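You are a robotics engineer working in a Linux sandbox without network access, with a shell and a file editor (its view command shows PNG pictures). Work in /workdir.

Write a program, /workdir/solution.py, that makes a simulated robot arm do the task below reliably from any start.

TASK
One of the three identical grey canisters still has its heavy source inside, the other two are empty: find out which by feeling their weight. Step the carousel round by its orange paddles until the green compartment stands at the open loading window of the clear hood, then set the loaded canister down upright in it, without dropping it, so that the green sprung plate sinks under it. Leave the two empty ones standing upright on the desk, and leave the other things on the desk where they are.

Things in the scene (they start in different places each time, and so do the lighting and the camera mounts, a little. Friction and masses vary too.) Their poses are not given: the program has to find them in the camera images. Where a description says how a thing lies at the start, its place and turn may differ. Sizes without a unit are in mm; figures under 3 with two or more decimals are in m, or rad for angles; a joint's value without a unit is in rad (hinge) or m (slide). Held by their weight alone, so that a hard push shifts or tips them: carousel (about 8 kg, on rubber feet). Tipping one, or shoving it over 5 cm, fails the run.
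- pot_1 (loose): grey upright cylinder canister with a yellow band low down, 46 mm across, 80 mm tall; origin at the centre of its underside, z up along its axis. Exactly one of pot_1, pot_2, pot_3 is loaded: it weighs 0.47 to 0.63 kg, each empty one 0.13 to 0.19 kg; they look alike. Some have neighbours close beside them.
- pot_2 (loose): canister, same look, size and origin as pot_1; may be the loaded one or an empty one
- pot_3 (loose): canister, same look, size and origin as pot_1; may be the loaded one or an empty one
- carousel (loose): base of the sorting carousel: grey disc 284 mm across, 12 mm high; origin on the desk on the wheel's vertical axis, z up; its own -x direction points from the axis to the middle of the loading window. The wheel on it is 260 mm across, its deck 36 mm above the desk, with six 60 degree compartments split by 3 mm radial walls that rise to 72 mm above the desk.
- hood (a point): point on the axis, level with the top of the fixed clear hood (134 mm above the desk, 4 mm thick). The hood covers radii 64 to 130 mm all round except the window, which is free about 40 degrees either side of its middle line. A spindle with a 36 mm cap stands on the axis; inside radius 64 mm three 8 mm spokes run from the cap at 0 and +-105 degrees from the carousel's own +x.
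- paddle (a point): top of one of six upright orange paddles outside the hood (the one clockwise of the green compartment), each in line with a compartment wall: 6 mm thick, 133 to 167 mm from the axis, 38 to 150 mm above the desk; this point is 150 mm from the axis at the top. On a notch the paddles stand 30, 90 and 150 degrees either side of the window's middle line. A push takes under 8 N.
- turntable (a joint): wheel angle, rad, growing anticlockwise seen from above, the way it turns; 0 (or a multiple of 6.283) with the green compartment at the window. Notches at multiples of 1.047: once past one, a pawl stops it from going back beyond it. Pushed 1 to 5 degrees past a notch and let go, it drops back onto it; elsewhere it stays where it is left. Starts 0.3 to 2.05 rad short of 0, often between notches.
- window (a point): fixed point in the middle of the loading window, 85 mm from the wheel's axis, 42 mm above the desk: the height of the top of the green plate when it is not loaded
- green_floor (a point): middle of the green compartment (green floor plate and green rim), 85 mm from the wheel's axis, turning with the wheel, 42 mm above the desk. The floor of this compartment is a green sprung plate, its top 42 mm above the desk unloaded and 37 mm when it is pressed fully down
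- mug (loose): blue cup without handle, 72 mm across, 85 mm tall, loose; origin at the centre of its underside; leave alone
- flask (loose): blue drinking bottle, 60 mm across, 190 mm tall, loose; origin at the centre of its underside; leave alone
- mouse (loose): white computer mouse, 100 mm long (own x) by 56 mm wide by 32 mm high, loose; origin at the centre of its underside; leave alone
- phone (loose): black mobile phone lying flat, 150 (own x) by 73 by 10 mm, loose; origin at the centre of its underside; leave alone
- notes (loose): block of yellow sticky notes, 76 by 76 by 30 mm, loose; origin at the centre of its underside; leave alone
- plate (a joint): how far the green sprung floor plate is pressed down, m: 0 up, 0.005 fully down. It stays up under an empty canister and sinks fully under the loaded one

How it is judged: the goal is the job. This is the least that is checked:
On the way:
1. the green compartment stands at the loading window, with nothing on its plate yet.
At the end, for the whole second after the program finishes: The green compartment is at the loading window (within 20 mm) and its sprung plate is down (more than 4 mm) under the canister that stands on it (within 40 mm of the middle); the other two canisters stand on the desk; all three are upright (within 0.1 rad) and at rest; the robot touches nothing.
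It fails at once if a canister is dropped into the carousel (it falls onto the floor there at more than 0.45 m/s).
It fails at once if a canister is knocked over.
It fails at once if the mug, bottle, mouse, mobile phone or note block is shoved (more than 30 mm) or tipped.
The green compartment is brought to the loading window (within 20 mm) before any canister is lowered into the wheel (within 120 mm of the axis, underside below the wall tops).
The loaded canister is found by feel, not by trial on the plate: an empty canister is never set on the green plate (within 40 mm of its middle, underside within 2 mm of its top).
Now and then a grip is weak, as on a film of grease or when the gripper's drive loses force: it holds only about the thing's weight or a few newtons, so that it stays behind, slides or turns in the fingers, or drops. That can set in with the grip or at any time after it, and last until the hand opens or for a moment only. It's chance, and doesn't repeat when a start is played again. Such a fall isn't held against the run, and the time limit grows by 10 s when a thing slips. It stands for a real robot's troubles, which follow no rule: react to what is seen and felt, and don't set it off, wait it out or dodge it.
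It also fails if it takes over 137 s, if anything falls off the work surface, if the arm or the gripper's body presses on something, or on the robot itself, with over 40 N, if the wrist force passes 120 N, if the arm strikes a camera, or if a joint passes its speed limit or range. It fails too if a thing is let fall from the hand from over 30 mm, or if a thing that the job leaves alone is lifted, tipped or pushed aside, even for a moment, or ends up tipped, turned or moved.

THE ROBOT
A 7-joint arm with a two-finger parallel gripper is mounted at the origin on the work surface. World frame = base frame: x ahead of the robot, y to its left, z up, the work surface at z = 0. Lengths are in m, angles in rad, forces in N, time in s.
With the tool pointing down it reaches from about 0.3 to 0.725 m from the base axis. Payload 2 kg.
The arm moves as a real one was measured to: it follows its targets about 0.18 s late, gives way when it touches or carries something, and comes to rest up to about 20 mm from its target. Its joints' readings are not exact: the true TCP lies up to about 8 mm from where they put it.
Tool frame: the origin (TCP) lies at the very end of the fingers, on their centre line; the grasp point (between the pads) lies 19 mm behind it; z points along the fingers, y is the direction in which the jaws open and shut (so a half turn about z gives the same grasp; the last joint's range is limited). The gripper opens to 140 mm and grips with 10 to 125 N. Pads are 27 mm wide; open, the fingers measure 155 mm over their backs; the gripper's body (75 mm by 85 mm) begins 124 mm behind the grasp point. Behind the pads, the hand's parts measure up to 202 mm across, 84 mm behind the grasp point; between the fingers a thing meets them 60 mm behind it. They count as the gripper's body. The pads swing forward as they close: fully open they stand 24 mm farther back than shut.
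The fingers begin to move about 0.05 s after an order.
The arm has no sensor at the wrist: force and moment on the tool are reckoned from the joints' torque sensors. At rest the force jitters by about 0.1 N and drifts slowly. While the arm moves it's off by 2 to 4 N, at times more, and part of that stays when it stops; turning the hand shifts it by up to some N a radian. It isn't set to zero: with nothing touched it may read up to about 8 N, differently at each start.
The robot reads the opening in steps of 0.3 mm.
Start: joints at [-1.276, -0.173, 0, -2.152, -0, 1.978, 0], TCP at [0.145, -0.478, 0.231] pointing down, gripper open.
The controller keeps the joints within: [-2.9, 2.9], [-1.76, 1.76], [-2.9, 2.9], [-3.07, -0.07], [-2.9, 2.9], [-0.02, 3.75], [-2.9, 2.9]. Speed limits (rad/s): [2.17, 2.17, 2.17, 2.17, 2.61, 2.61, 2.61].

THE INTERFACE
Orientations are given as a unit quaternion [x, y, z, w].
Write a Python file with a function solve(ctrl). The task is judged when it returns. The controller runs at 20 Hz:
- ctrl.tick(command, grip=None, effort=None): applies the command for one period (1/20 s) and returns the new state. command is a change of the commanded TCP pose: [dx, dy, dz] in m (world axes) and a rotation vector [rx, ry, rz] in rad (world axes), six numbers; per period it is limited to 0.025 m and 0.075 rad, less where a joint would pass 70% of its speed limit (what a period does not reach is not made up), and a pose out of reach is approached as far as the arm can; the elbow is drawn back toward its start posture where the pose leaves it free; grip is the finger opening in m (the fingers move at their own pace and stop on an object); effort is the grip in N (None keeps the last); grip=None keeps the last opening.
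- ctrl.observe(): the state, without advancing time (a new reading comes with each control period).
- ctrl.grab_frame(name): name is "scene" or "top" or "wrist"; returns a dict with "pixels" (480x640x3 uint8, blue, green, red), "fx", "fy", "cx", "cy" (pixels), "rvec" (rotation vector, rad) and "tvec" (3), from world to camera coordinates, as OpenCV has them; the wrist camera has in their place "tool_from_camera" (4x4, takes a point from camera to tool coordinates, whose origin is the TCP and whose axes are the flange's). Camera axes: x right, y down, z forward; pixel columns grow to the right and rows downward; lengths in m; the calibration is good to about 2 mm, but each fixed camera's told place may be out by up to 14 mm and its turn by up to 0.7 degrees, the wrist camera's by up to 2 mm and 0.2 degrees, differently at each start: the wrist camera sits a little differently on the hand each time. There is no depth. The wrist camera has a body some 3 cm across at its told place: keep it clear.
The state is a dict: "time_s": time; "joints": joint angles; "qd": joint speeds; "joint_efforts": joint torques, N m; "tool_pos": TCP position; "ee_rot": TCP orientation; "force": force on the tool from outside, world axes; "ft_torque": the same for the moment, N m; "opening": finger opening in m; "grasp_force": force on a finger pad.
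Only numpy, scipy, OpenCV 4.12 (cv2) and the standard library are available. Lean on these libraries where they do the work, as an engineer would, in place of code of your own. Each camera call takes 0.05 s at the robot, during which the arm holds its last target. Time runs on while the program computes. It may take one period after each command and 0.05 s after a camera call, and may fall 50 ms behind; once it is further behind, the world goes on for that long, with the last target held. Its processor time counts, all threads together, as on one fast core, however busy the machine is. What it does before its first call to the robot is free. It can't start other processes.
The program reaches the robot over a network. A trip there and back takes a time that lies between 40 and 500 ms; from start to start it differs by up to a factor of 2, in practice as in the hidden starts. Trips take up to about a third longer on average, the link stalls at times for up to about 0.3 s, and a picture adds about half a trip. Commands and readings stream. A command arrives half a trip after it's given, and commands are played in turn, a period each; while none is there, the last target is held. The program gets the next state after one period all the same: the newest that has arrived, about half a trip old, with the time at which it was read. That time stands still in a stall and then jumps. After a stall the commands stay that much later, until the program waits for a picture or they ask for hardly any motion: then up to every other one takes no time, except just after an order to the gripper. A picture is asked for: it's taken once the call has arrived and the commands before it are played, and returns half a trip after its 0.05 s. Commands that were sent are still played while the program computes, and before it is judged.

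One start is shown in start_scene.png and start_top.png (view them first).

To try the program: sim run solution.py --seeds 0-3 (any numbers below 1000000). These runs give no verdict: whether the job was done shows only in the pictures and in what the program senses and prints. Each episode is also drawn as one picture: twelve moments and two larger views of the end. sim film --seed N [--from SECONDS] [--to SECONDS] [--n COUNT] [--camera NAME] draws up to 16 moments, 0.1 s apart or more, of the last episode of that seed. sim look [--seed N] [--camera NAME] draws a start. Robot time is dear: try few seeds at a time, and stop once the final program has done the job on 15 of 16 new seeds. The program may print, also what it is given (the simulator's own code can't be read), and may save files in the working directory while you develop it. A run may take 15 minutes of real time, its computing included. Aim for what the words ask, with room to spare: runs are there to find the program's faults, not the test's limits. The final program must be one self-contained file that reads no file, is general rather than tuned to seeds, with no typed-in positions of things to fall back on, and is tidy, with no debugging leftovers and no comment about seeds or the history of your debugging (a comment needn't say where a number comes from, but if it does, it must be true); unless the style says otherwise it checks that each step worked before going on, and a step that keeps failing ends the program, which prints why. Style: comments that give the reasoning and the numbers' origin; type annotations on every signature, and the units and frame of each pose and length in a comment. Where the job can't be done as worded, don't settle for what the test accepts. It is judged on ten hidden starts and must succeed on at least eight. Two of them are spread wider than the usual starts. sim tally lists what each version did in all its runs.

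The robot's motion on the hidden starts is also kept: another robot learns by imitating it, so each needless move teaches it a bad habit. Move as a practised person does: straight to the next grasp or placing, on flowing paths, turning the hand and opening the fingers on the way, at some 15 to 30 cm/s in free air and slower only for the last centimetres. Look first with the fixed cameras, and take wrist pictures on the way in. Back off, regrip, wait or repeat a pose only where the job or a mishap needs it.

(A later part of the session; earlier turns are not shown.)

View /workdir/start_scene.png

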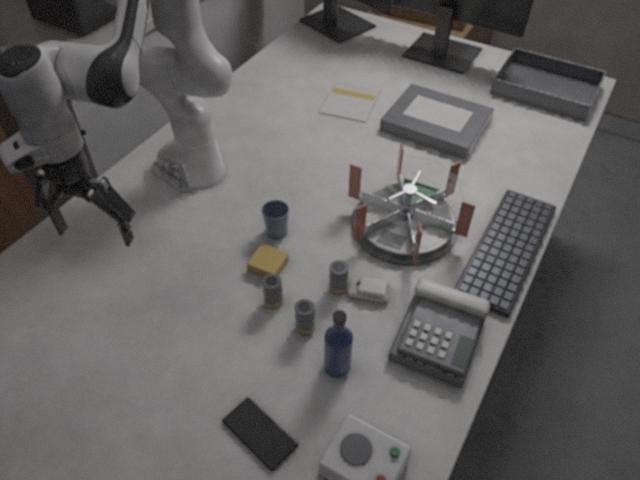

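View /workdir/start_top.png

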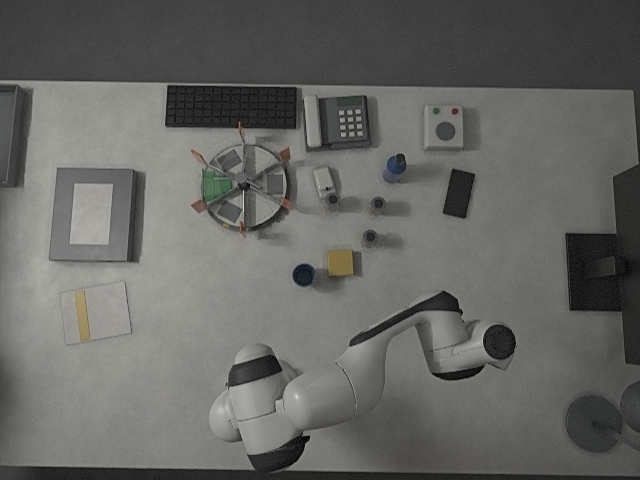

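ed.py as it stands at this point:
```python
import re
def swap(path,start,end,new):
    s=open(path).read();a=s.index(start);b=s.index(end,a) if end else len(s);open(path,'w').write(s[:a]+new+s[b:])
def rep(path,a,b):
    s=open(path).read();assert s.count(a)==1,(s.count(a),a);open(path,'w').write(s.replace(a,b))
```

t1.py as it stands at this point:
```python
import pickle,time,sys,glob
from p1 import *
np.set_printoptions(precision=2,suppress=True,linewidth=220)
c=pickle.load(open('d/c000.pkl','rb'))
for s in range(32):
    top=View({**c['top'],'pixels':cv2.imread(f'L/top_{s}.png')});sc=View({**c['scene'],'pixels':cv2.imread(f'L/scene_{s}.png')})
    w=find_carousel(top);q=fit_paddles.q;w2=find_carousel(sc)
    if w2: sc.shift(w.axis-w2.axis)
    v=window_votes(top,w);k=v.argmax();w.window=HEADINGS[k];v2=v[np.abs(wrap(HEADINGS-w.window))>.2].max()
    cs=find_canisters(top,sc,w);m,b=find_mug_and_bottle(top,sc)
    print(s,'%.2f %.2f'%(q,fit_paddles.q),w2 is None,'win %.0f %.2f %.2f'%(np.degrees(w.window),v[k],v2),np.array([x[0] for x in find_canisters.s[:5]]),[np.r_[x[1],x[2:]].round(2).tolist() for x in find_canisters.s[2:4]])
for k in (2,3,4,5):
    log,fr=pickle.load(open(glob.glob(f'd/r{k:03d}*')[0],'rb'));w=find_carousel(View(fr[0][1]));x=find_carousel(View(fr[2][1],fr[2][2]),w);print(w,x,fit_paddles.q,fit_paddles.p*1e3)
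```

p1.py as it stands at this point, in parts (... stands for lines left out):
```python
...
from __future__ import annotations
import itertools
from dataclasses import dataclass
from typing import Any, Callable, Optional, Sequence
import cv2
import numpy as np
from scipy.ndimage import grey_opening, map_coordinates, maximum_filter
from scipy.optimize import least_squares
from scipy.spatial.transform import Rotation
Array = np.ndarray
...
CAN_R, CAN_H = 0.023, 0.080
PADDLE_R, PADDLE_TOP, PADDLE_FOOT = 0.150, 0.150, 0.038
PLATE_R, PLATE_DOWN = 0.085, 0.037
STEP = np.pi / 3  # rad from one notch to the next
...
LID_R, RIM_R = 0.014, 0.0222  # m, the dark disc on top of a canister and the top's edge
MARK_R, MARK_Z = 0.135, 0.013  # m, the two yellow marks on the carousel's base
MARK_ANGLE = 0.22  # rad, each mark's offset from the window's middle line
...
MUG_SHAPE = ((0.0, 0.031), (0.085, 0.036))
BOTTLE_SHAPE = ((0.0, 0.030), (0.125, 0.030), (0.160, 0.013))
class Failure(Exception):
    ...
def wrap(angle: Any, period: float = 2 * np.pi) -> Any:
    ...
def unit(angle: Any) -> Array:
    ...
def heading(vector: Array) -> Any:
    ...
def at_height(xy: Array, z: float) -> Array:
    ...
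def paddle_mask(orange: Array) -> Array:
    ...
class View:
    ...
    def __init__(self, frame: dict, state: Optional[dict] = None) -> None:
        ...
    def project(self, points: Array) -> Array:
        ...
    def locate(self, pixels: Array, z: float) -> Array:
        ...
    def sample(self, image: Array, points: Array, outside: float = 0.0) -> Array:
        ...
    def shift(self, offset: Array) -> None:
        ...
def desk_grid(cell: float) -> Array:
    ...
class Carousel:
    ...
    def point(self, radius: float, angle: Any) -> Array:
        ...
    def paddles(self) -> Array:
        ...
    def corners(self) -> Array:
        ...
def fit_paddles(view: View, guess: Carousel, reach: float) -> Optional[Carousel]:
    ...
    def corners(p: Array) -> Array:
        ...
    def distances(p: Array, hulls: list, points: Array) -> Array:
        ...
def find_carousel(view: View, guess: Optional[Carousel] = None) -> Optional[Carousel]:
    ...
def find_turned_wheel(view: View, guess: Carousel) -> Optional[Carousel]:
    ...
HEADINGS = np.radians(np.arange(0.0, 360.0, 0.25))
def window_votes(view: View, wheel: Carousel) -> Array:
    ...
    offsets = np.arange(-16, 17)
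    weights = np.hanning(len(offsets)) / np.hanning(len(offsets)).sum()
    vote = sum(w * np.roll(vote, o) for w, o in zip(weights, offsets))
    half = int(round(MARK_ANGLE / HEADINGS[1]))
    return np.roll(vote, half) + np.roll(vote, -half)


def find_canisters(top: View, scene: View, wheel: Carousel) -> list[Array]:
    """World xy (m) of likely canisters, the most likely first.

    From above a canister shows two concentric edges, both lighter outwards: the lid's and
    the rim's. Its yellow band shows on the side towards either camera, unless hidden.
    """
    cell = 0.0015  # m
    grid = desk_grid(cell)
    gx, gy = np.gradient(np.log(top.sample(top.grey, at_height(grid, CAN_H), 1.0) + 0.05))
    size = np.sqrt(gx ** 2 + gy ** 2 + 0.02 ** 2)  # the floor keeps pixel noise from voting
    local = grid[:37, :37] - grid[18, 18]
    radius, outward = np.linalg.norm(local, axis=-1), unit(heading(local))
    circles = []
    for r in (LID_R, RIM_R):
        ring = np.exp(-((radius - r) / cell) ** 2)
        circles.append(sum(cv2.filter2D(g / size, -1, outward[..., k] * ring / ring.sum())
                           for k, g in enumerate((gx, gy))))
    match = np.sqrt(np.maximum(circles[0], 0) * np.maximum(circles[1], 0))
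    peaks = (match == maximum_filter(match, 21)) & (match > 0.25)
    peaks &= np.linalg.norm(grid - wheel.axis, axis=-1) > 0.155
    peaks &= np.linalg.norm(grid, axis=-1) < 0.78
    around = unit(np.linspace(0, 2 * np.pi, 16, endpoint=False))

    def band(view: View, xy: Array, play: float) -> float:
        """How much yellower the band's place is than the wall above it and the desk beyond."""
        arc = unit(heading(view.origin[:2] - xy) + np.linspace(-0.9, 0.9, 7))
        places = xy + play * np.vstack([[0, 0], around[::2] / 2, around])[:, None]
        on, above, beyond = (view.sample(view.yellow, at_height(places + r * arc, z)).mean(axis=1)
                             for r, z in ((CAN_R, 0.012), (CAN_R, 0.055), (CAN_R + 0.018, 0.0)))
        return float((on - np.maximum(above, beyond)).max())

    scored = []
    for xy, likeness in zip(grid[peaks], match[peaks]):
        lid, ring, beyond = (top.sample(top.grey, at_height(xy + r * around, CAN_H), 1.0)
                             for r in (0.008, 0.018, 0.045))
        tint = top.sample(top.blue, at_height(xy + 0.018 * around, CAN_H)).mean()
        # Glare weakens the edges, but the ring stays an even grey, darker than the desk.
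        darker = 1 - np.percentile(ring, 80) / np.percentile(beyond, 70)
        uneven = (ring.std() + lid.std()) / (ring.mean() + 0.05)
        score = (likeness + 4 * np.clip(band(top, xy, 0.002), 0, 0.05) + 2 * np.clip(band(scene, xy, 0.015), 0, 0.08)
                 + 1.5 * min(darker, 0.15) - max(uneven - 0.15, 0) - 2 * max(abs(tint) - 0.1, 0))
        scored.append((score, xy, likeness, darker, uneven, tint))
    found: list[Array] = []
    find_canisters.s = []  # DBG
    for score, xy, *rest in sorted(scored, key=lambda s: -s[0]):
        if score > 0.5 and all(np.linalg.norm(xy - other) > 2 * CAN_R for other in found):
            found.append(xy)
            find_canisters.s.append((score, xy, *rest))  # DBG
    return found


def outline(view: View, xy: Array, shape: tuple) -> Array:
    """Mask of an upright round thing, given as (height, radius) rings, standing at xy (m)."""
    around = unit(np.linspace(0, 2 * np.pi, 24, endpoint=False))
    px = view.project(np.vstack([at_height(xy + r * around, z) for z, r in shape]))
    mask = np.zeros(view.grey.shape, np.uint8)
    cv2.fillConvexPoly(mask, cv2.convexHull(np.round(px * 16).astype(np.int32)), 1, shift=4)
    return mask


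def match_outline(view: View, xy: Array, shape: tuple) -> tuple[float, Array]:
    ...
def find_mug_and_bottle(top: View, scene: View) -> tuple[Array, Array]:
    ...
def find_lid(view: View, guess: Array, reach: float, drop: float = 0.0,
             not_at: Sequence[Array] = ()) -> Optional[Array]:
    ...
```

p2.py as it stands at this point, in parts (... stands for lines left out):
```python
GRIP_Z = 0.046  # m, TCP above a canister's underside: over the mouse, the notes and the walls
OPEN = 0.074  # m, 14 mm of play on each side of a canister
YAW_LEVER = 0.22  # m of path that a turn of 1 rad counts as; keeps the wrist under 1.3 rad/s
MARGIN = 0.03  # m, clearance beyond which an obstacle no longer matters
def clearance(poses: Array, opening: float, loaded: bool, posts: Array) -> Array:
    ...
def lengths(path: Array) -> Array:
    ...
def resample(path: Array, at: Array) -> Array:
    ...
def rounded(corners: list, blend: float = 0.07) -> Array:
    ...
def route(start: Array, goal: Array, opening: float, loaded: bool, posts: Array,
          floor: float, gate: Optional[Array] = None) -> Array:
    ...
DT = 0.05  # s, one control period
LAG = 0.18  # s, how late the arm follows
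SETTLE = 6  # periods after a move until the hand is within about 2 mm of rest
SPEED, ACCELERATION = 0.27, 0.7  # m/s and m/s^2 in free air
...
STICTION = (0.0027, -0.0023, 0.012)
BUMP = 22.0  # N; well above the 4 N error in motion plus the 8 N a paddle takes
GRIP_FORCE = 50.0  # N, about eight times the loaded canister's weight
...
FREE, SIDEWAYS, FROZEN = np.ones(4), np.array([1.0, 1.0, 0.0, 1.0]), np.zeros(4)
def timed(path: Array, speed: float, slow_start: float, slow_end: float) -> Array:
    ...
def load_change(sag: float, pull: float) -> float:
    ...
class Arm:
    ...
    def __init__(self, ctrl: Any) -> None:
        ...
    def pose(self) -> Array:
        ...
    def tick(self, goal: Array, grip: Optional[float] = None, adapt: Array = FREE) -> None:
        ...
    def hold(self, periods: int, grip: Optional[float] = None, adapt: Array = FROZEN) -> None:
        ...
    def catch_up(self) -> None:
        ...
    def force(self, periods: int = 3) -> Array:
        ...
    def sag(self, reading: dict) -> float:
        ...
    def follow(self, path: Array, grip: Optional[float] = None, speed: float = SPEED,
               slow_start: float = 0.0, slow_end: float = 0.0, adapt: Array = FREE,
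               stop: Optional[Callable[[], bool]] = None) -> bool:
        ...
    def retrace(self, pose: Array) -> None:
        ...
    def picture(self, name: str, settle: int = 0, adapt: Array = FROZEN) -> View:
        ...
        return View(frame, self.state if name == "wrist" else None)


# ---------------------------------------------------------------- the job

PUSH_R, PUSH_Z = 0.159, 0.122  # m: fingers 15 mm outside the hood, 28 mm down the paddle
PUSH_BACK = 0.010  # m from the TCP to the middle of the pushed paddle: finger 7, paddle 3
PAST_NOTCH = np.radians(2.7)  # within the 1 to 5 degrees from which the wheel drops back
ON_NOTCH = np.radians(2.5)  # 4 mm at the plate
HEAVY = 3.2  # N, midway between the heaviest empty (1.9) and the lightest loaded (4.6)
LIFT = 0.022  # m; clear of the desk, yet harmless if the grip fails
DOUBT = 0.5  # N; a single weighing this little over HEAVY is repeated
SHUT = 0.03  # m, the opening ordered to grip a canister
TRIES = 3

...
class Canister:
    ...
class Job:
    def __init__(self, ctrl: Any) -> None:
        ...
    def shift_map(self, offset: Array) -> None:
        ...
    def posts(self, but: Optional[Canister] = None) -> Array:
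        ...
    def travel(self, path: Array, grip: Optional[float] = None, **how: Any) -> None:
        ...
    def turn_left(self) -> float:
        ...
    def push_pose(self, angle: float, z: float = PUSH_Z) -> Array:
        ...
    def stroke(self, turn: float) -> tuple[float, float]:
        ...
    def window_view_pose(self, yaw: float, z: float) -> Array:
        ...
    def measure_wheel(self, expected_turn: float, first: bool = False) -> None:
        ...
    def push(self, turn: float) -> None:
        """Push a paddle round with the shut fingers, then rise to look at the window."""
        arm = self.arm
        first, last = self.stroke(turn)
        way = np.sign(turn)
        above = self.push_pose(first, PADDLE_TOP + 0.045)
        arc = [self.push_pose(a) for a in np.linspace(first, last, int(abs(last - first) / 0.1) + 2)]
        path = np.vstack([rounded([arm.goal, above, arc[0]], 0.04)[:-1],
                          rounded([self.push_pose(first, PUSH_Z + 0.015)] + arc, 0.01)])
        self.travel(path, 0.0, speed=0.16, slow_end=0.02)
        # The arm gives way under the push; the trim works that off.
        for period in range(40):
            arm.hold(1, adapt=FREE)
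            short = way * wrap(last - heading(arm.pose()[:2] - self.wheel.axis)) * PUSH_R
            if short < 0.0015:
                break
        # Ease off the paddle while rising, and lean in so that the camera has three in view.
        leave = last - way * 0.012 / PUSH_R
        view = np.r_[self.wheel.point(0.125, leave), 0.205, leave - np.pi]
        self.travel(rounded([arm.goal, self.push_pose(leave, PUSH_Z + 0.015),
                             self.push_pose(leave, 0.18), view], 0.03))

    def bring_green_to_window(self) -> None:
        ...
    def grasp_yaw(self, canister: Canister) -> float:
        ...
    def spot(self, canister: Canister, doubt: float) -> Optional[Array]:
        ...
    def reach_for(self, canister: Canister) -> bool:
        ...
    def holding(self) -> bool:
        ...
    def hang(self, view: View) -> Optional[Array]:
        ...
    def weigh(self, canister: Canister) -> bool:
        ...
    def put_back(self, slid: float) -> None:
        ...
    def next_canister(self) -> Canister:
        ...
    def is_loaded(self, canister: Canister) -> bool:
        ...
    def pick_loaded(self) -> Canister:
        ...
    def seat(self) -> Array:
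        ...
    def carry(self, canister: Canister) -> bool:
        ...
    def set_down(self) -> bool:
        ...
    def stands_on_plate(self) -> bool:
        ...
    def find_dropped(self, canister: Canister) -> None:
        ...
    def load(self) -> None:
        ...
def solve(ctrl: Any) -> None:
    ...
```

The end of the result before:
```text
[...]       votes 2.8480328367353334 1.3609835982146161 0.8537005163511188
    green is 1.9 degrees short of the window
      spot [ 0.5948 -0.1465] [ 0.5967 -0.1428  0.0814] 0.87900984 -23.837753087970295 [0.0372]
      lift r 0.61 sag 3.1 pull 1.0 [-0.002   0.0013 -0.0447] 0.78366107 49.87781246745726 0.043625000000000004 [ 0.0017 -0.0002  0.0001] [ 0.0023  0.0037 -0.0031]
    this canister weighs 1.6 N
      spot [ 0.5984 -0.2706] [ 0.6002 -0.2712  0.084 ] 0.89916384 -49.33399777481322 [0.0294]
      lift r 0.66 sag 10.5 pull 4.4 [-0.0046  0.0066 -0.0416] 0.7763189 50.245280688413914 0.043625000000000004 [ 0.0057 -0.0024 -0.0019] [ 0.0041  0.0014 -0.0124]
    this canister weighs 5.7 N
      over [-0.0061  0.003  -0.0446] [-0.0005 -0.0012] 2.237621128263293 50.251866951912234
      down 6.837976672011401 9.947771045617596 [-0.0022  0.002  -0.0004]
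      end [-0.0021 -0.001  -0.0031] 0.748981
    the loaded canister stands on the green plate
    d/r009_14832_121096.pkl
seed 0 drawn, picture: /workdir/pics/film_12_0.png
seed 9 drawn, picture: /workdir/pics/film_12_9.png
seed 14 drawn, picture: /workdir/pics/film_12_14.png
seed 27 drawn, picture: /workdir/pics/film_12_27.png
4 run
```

```bash
cd /workdir; cat > t10.py <<'E'
import pickle,glob,sys
from p1 import *
np.set_printoptions(precision=1,suppress=True,linewidth=250)
for k in [int(a) for a in sys.argv[1:]]:
    log,fr=pickle.load(open(glob.glob(f'd/r{k:03d}*')[0],'rb'));top=View(fr[0][1]);w=find_carousel(top)
    v=View(fr[2][1],fr[2][2]);x=find_carousel(v,w);vv=window_votes(v,x)+.5*np.roll(window_votes(top,w),int(round((x.green-w.green)/HEADINGS[1])));W=HEADINGS[vv.argmax()]
    v=View(fr[3][1],fr[3][2]);y=find_turned_wheel(v,Carousel(x.axis,W))
    I=[i for i,s in enumerate(log) if s['who'][1]=='hold' and s['who'][2]=='push'];a=I[0];S=log[a-8:I[-1]+14:2]
    P=np.array([s['tool_pos'][:2] for s in S])-x.axis;ang=heading(P);F=np.array([s['force'][:2] for s in S])
    e=wrap(ang+.01/.159-STEP/2-W,STEP)
    print(k,'final',np.degrees(wrap(y.green-W)).round(1),'r',np.linalg.norm(P[-1])*1e3//1,len(I),'\n  ',np.degrees(e),'\n  ',-(F*unit(ang+np.pi/2)).sum(1))
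E
python3 t10.py 2 4 5 8 9 10 11; cat > ov.py <<'E'
import pickle,glob,sys
from p1 import *
o=[]
for k in [int(a) for a in sys.argv[1:]]:
    log,fr=pickle.load(open(glob.glob(f'd/r{k:03d}*')[0],'rb'));top=View(fr[0][1]);sc=View(fr[1][1]);w=find_carousel(top);sc.shift(w.axis-find_carousel(sc).axis)
    cs=find_canisters(top,sc,w);m,b=find_mug_and_bottle(top,sc);print(m,b,[np.r_[x[0],x[1],x[2:]].round(2).tolist() for x in find_canisters.s[:5]])
    row=[]
    for v,f,sl in ((top,fr[0][1],np.s_[520:1200,1000:1900]),(sc,fr[1][1],np.s_[950:1630,800:1700])):
        im=cv2.resize(f['pixels'],None,fx=4,fy=4,interpolation=cv2.INTER_CUBIC);P=lambda x:tuple(np.round(v.project(x)*4+1.5).astype(int).tolist())
        for i,x in enumerate(cs[:5]): cv2.putText(im,str(i),P(np.r_[x,.08]),0,.7,(0,255,0),2)
        cv2.circle(im,P(np.r_[m,.085]),50,(0,255,255),1);cv2.circle(im,P(np.r_[b,.19]),20,(0,0,255),1);row.append(im[sl])
    o.append(np.hstack(row))
cv2.imwrite('a.png',np.vstack(o))
E
python3 ov.py 11 8
```

View /workdir/a.png

```text
2 final -0.9 r 161.0 18 
   [-16.4 -12.6  -9.2  -5.3  -2.2  -1.   -0.9  -0.6   0.4   1.1   1.4   1.7   1.9   2.    2.2   2.3   2.3   2.4   2.4   1.9] 
   [5.7 5.7 5.3 3.1 3.  7.7 8.3 6.6 7.8 7.7 5.6 5.4 4.6 5.2 5.  5.5 5.4 4.9 4.9 2.7]
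4 final -0.3 r 163.0 40 
   [-9.9 -7.2 -4.6 -2.3 -1.9 -1.8 -1.6 -1.5 -1.5 -1.5 -1.5 -1.4 -1.4 -1.4 -1.3 -1.3 -1.3 -1.  -0.8 -0.6 -0.5 -0.4  0.   0.5  0.8  0.8  0.9  0.9  0.9  0.9  0.9] 
   [ 1.   0.7 -0.7  0.6  2.9  2.1  2.6  2.   1.9  2.4  2.9  3.1  3.6  3.4  3.4  3.3  3.3  3.1  2.7  3.7  3.7  2.5  2.2  0.7  2.4  2.5  2.5  2.7  2.6  3.   3.5]
5 final -0.8 r 160.0 35 
   [-18.  -13.9 -10.   -6.2  -2.8  -0.9  -0.7  -0.6  -0.4   0.3   0.8   1.1   1.3   1.4   1.6   1.8   1.9   2.1   2.2   2.3   2.4   2.5   2.5   2.6   2.6   2.6   2.6   2.4] 
   [ 0.1  1.   0.2  0.2 -1.2  3.9  1.2  1.6  0.5  0.9  1.9  1.5  0.8  1.6  1.2  0.9  0.4  0.9  0.4  0.6 -0.4  0.1 -0.5 -0.5 -0.1 -0.2  0.2 -1.2]
8 final -0.0 r 159.0 40 
   [-11.7  -8.4  -5.4  -2.9  -0.9   0.1   0.3   0.5   0.5   0.5   0.5   0.5   0.5   0.5   0.5   0.6   0.6   0.7   0.7   0.9   1.2   1.4   1.5   1.5   1.5   1.5   1.5   1.5   1.4   1.2   1. ] 
   [ 8.3  8.2  6.6  6.7  6.9 12.1 10.6 10.1 10.1 10.  10.1 10.1 10.1 10.1 10.1 10.5 11.2 11.1 10.8 10.   9.6 10.1 11.6 11.3 11.6 11.3 11.7 11.7 11.4  8.3  7.7]
9 final -0.9 r 159.0 37 
   [-13.1  -9.5  -6.2  -2.3  -1.4  -1.2  -1.   -0.9  -0.8  -0.8  -0.8  -0.8  -0.8  -0.8  -0.8  -0.7  -0.2   0.5   0.8   1.3   1.7   2.1   2.3   2.4   2.4   2.4   2.4   2.4   2.4] 
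   [3.  1.7 3.6 1.9 5.8 4.5 5.  5.7 4.2 3.5 3.2 3.3 3.9 4.1 4.7 5.1 4.6 4.1 4.2 4.5 4.5 4.4 3.4 3.7 3.4 4.  3.7 3.9 2.8]
10 final -1.0 r 157.0 35 
   [-14.3 -11.   -8.1  -5.   -2.7  -1.   -0.9  -0.8  -0.8  -0.8  -0.8  -0.8  -0.8  -0.8  -0.7  -0.7  -0.4  -0.2   0.5   1.2   1.8   2.3   2.8   3.1   3.2   3.3   3.3   3. ] 
   [ 6.1  7.7  7.2  8.8  5.4  8.6 10.6 11.3 11.6 11.3 11.7 11.5 11.7 11.6 12.1 10.9 12.6 11.8 10.8 11.4  9.2 10.6 10.4 10.2  9.9  9.7  9.3  7.3]
11 final 0.8 r 167.0 40 
   [-12.4  -9.8  -7.4  -5.3  -3.5  -1.9  -0.5   0.1   0.1   0.1   0.2   0.2   0.2   0.2   0.2   0.2   0.2   0.2   0.3   0.3   0.3   0.3   0.3   0.5   0.7   0.7   0.7   0.9   1.    0.9   0.8] 
   [2.9 3.4 2.1 1.9 2.1 1.3 1.8 4.3 5.1 5.  4.9 5.1 5.  4.8 4.9 5.2 5.6 5.4 5.5 5.7 6.2 6.3 6.6 4.9 5.7 5.4 5.5 4.9 5.  4.  3.3]
[ 0.43868989 -0.24881513] [ 0.62792374 -0.3489417 ] [[1.06, 0.56, -0.19, 0.6, 0.34, 0.07, 0.02], [1.03, 0.66, -0.25, 0.5, 0.27, 0.07, 0.02], [0.79, 0.58, -0.33, 0.56, 0.44, 0.26, 0.05], [0.74, 0.51, -0.29, 0.31, 0.31, 0.1, 0.02], [0.66, 0.5, -0.16, 0.47, 0.13, 0.16, 0.0]]
[ 0.55205287 -0.20816812] [ 0.61833794 -0.389687  ] [[1.11, 0.45, -0.11, 0.67, 0.33, 0.07, 0.03], [1.1, 0.49, -0.29, 0.63, 0.33, 0.07, 0.03], [0.77, 0.62, -0.15, 0.54, 0.24, 0.12, -0.0], [0.71, 0.57, -0.39, 0.46, 0.39, 0.23, 0.05], [0.65, 0.33, -0.3, 0.42, 0.18, 0.22, -0.14]]
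```

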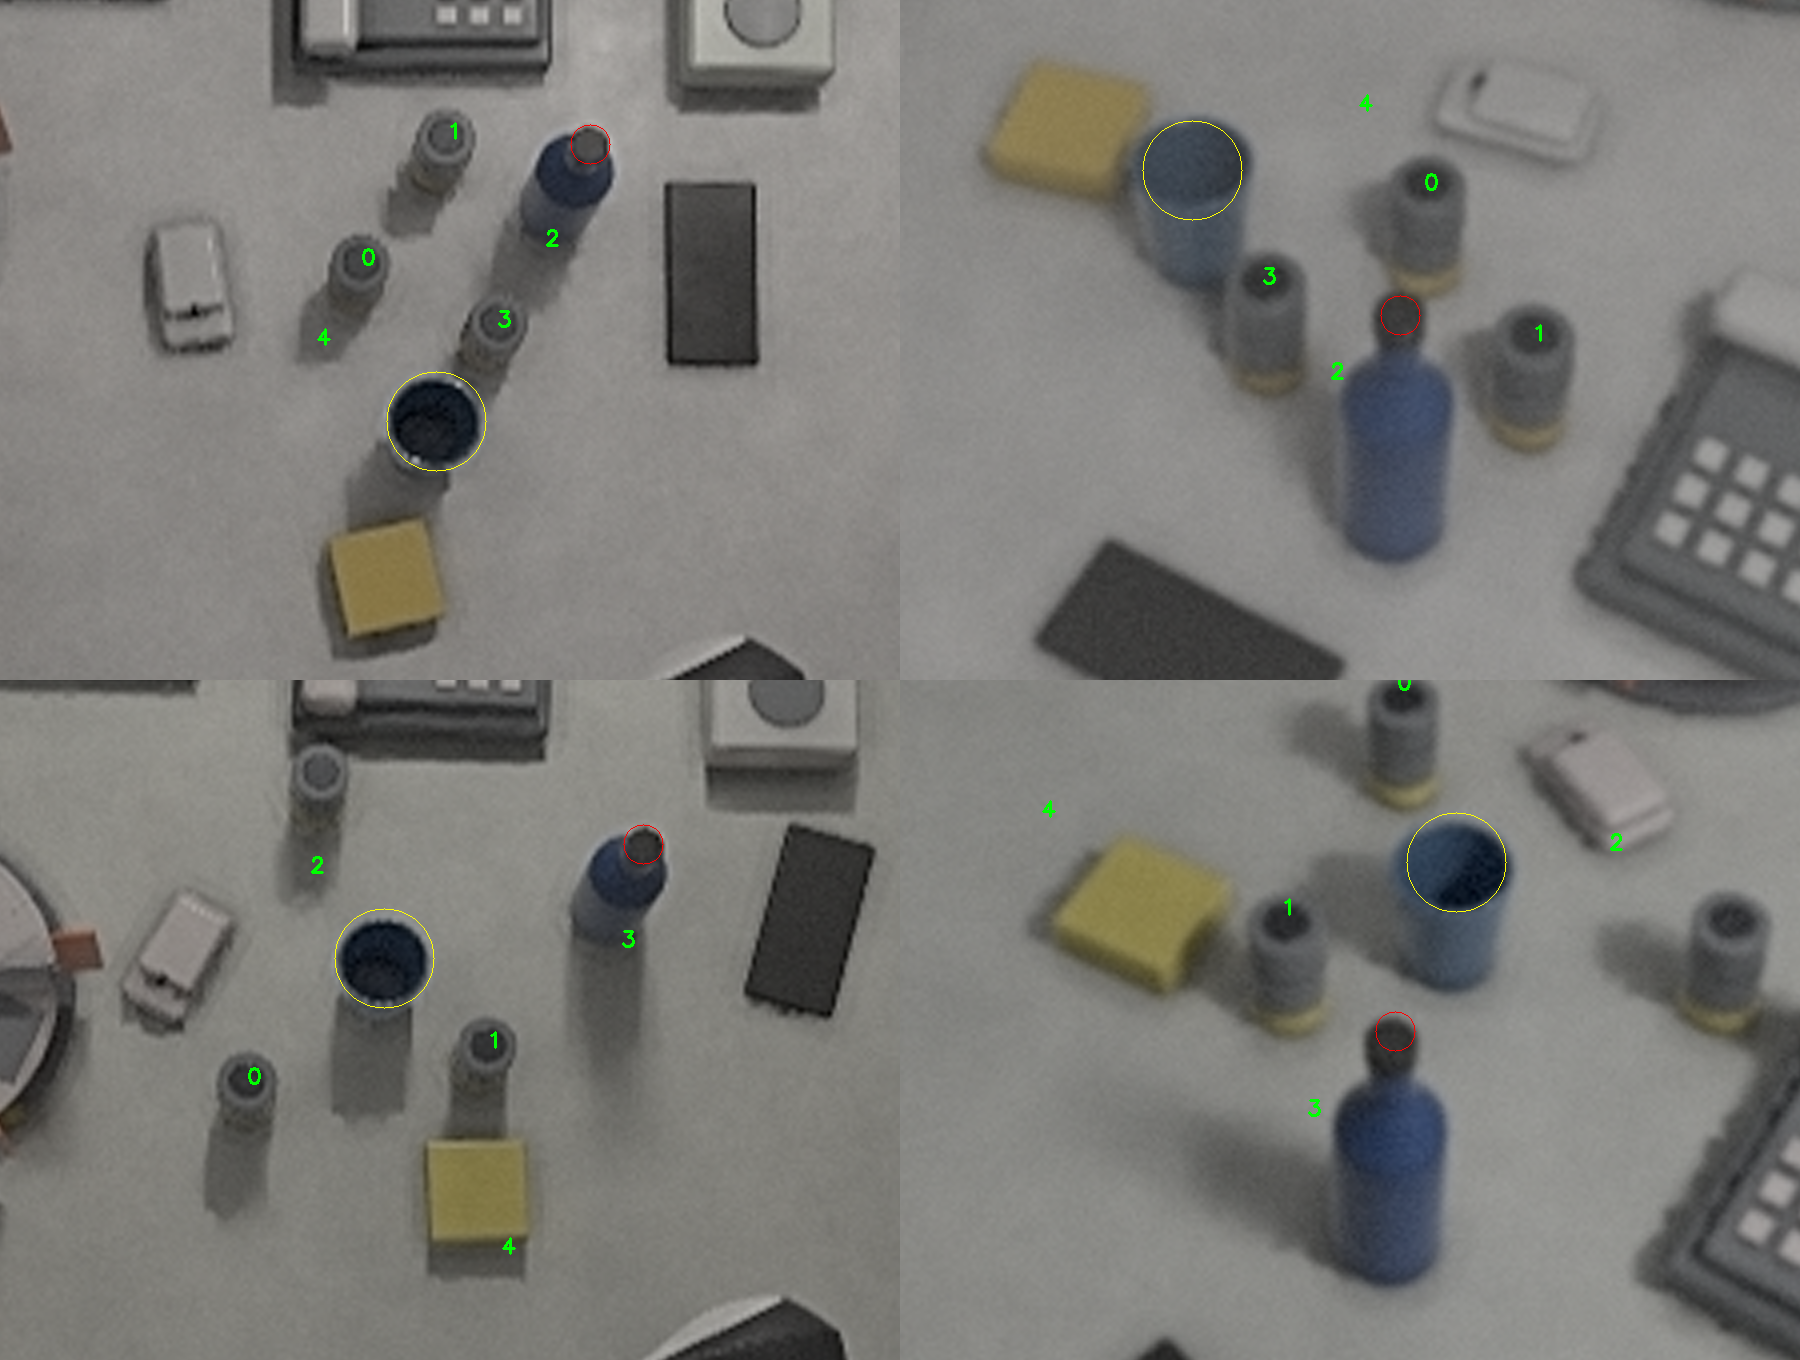

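```bash
cd /workdir; for s in $(seq 32 71); do for c in top scene; do p=$(sim look --seed $s --camera $c | sed 's/picture: //'); cp $p L/${c}_$s.png; rm $p; done; done
cat > e7.py <<'E'
from ed import *
f='p1.py'
swap(f,'def find_canisters','    around = unit','''def find_canisters(top: View, scene: View, wheel: Carousel) -> list[Array]:
    """World xy (m) of likely canisters, the most likely first.

    From above a canister is a dark lid in a lighter ring, with a sharp step between them
    and a round rim. Its yellow band shows on the side towards either camera, unless hidden.
    """
    cell = 0.0015  # m
    grid = desk_grid(cell)
    flat = np.log(top.sample(top.grey, at_height(grid, CAN_H), 1.0) + 0.05)
    local = grid[:27, :27] - grid[13, 13]
    radius = np.linalg.norm(local, axis=-1)
    inside = radius < 0.0195
    # Match only what a smooth dip, such as a shadow, cannot explain.
    terms = np.c_[np.ones(inside.sum()), local[inside], radius[inside] ** 2,
                  np.tanh((radius[inside] - LID_R) / 0.0015)]
    basis, triangle = np.linalg.qr(terms)
    parts = []
    for column in (basis * np.sign(np.diag(triangle))).T:
        kernel = np.zeros(radius.shape, np.float32)
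        kernel[inside] = column
        parts.append(cv2.filter2D(flat, -1, kernel))
    power = cv2.filter2D(flat ** 2, -1, inside.astype(np.float32))
    match = parts[-1] / np.sqrt(np.maximum(power - sum(p ** 2 for p in parts[:-1]), 0) + 0.02 ** 2 * inside.sum())
    peaks = (match == maximum_filter(match, 15)) & (match > 0.15) & (parts[-2] > 0)
    peaks &= np.linalg.norm(grid - wheel.axis, axis=-1) > 0.155
    peaks &= np.linalg.norm(grid, axis=-1) < 0.78
''')
swap(f,'''    for xy, likeness in zip(grid[peaks]''','    found: list','''    for xy, likeness in zip(grid[peaks], match[peaks]):
        lid, ring, beyond = (top.sample(top.grey, at_height(xy + r * around, CAN_H), 1.0)
                             for r in (0.010, 0.017, 0.045))
        tint = top.sample(top.blue, at_height(xy + 0.018 * around, CAN_H)).mean()
        darker = 1 - np.percentile(ring, 80) / np.percentile(beyond, 70)
        step = np.percentile(np.log((ring + 0.05) / (lid + 0.05)), 20)
        uneven = (ring.std() + lid.std()) / (ring.mean() + 0.05)
        b1, b2 = band(top, xy, 0.002), band(scene, xy, 0.015)
        score = (likeness + 3 * np.clip(b1, 0, 0.04) + 2 * np.clip(b2, 0, 0.08) + 2 * min(step, 0.1)
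                 + 1.5 * min(darker, 0.15) - max(uneven - 0.15, 0) - 2 * max(abs(tint) - 0.1, 0))
        scored.append((score, xy, likeness, step, darker, uneven, tint, b1, b2))
''')
rep(f,"score > 0.5 and all","score > 0.3 and all")
f='p2.py'
swap(f,"        arc = [self.push_pose","        # Ease off",'''        end = last + way * PUSH_LEAD / PUSH_R
        arc = [self.push_pose(a) for a in np.linspace(first, end, int(abs(end - first) / 0.1) + 2)]
        path = np.vstack([rounded([arm.goal, above, arc[0]], 0.04)[:-1],
                          rounded([self.push_pose(first, PUSH_Z + 0.015)] + arc, 0.01)])
        self.travel(path, 0.0, speed=0.18, slow_end=0.025)
        for _ in range(TRIES):
            arm.catch_up()
            short = wrap(last - heading(arm.pose()[:2] - self.wheel.axis))
            print("  short", np.degrees(short))  # DBG
            if way * short < np.radians(1.7):
                break
            # The notch resists more than was allowed for.
            end += 1.3 * short
            self.travel(np.array([arm.goal, self.push_pose(end)]), speed=0.05, adapt=FROZEN)
''')
rep(f,"PAST_NOTCH =","PUSH_LEAD = 0.008  # m; the arm was seen to give way by 10 mm or more at a notch\nPAST_NOTCH =")
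rep(f,"ON_NOTCH = np.radians(2.5)  # 4 mm at the plate","ON_NOTCH = np.radians(3.5)  # 5 mm at the plate; the pictures are good to about 2 degrees")
E
python3 e7.py; cat > t1.py <<'E'
import pickle,time,sys,glob
from p1 import *
np.set_printoptions(precision=2,suppress=True,linewidth=220)
c=pickle.load(open('d/c000.pkl','rb'));rows=[]
for s in range(72):
    im=cv2.imread(f'L/top_{s}.png');top=View({**c['top'],'pixels':im});sc=View({**c['scene'],'pixels':cv2.imread(f'L/scene_{s}.png')})
    w=find_carousel(top);w2=find_carousel(sc)
    if w2: sc.shift(w.axis-w2.axis)
    t0=time.process_time();cs=find_canisters(top,sc,w);t0=time.process_time()-t0;m,b=find_mug_and_bottle(top,sc);S=find_canisters.s
    if len(S)<4 or S[2][0]-S[3][0]<.25 or find_mug_and_bottle.s[-1]<2.9: print(s,'%.2f'%t0,np.array([x[0] for x in S[:5]]),[np.r_[x[1],x[2:]].round(2).tolist() for x in S[2:4]],np.array(find_mug_and_bottle.s[-2:]))
    t=[]
    for x in [np.r_[q,.08] for q in (cs+[w.axis]*4)[:4]]+[np.r_[m,.06],np.r_[b,.1]]:
        t.append(cv2.resize(cv2.getRectSubPix(im,(36,36),tuple(top.project(x))),None,fx=1.8,fy=1.8))
    rows.append(np.hstack(t+[t[0][:,:8]*0]))
cv2.imwrite('a.png',np.clip(np.vstack([np.hstack(rows[i:i+4]) for i in range(0,72,4)])*1.4,0,255).astype('uint8'))
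E
OMP_NUM_THREADS=1 python3 t1.py
```

View /workdir/a.png

```text
7 0.34 [1.35 1.32 1.32 0.49 0.48] [[0.44, -0.07, 0.7, 0.37, 0.41, 0.07, 0.03, 0.01, 0.11], [0.29, -0.32, 0.26, -0.01, 0.13, 0.13, -0.02, -0.02, 0.02]] [2.29 2.6 ]
25 0.34 [1.3  1.21 1.13 0.51 0.49] [[0.45, -0.01, 0.68, 0.33, 0.26, 0.07, 0.02, 0.01, -0.02], [0.4, 0.02, 0.15, 0.0, 0.13, 0.13, -0.01, 0.0, 0.09]] [2.74 2.8 ]
34 0.37 [1.2  1.09 1.02 0.7  0.6 ] [[0.61, -0.34, 0.55, 0.12, 0.34, 0.09, 0.02, 0.02, -0.12], [0.58, -0.4, 0.22, 0.08, 0.37, 0.13, 0.05, -0.0, 0.04]] [2.2  2.39]
39 0.33 [1.37 1.33 0.61 0.48 0.47] [[0.51, -0.37, 0.21, 0.12, 0.33, 0.18, -0.0, 0.0, -0.01], [0.48, 0.43, 0.19, 0.0, 0.31, 0.19, 0.03, 0.0, 0.04]] [3.03 3.24]
44 0.32 [1.35 1.25 1.2  0.51 0.5 ] [[0.48, -0.39, 0.69, 0.71, 0.3, 0.06, 0.02, 0.03, -0.01], [0.6, -0.45, 0.52, 0.32, 0.01, 0.36, 0.11, -0.37, 0.0]] [2.35 2.48]
57 0.32 [1.29 1.28 1.18 0.59 0.47] [[0.4, -0.21, 0.71, 0.51, 0.37, 0.08, 0.03, 0.02, -0.49], [0.19, -0.46, 0.2, 0.12, 0.15, 0.18, 0.0, -0.0, -0.0]] [2.77 2.79]
Traceback (most recent call last):
  File "/workdir/t1.py", line 9, in <module>
    t0=time.process_time();cs=find_canisters(top,sc,w);t0=time.process_time()-t0;m,b=find_mug_and_bottle(top,sc);S=find_canisters.s
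                                                                                     ~~~~~~~~~~~~~~~~~~~^^^^^^^^
  File "/workdir/p1.py", line 359, in find_mug_and_bottle
    raise Failure("the mug and the bottle were not both found, so no path is known to be clear")
p1.Failure: the mug and the bottle were not both found, so no path is known to be clear
```

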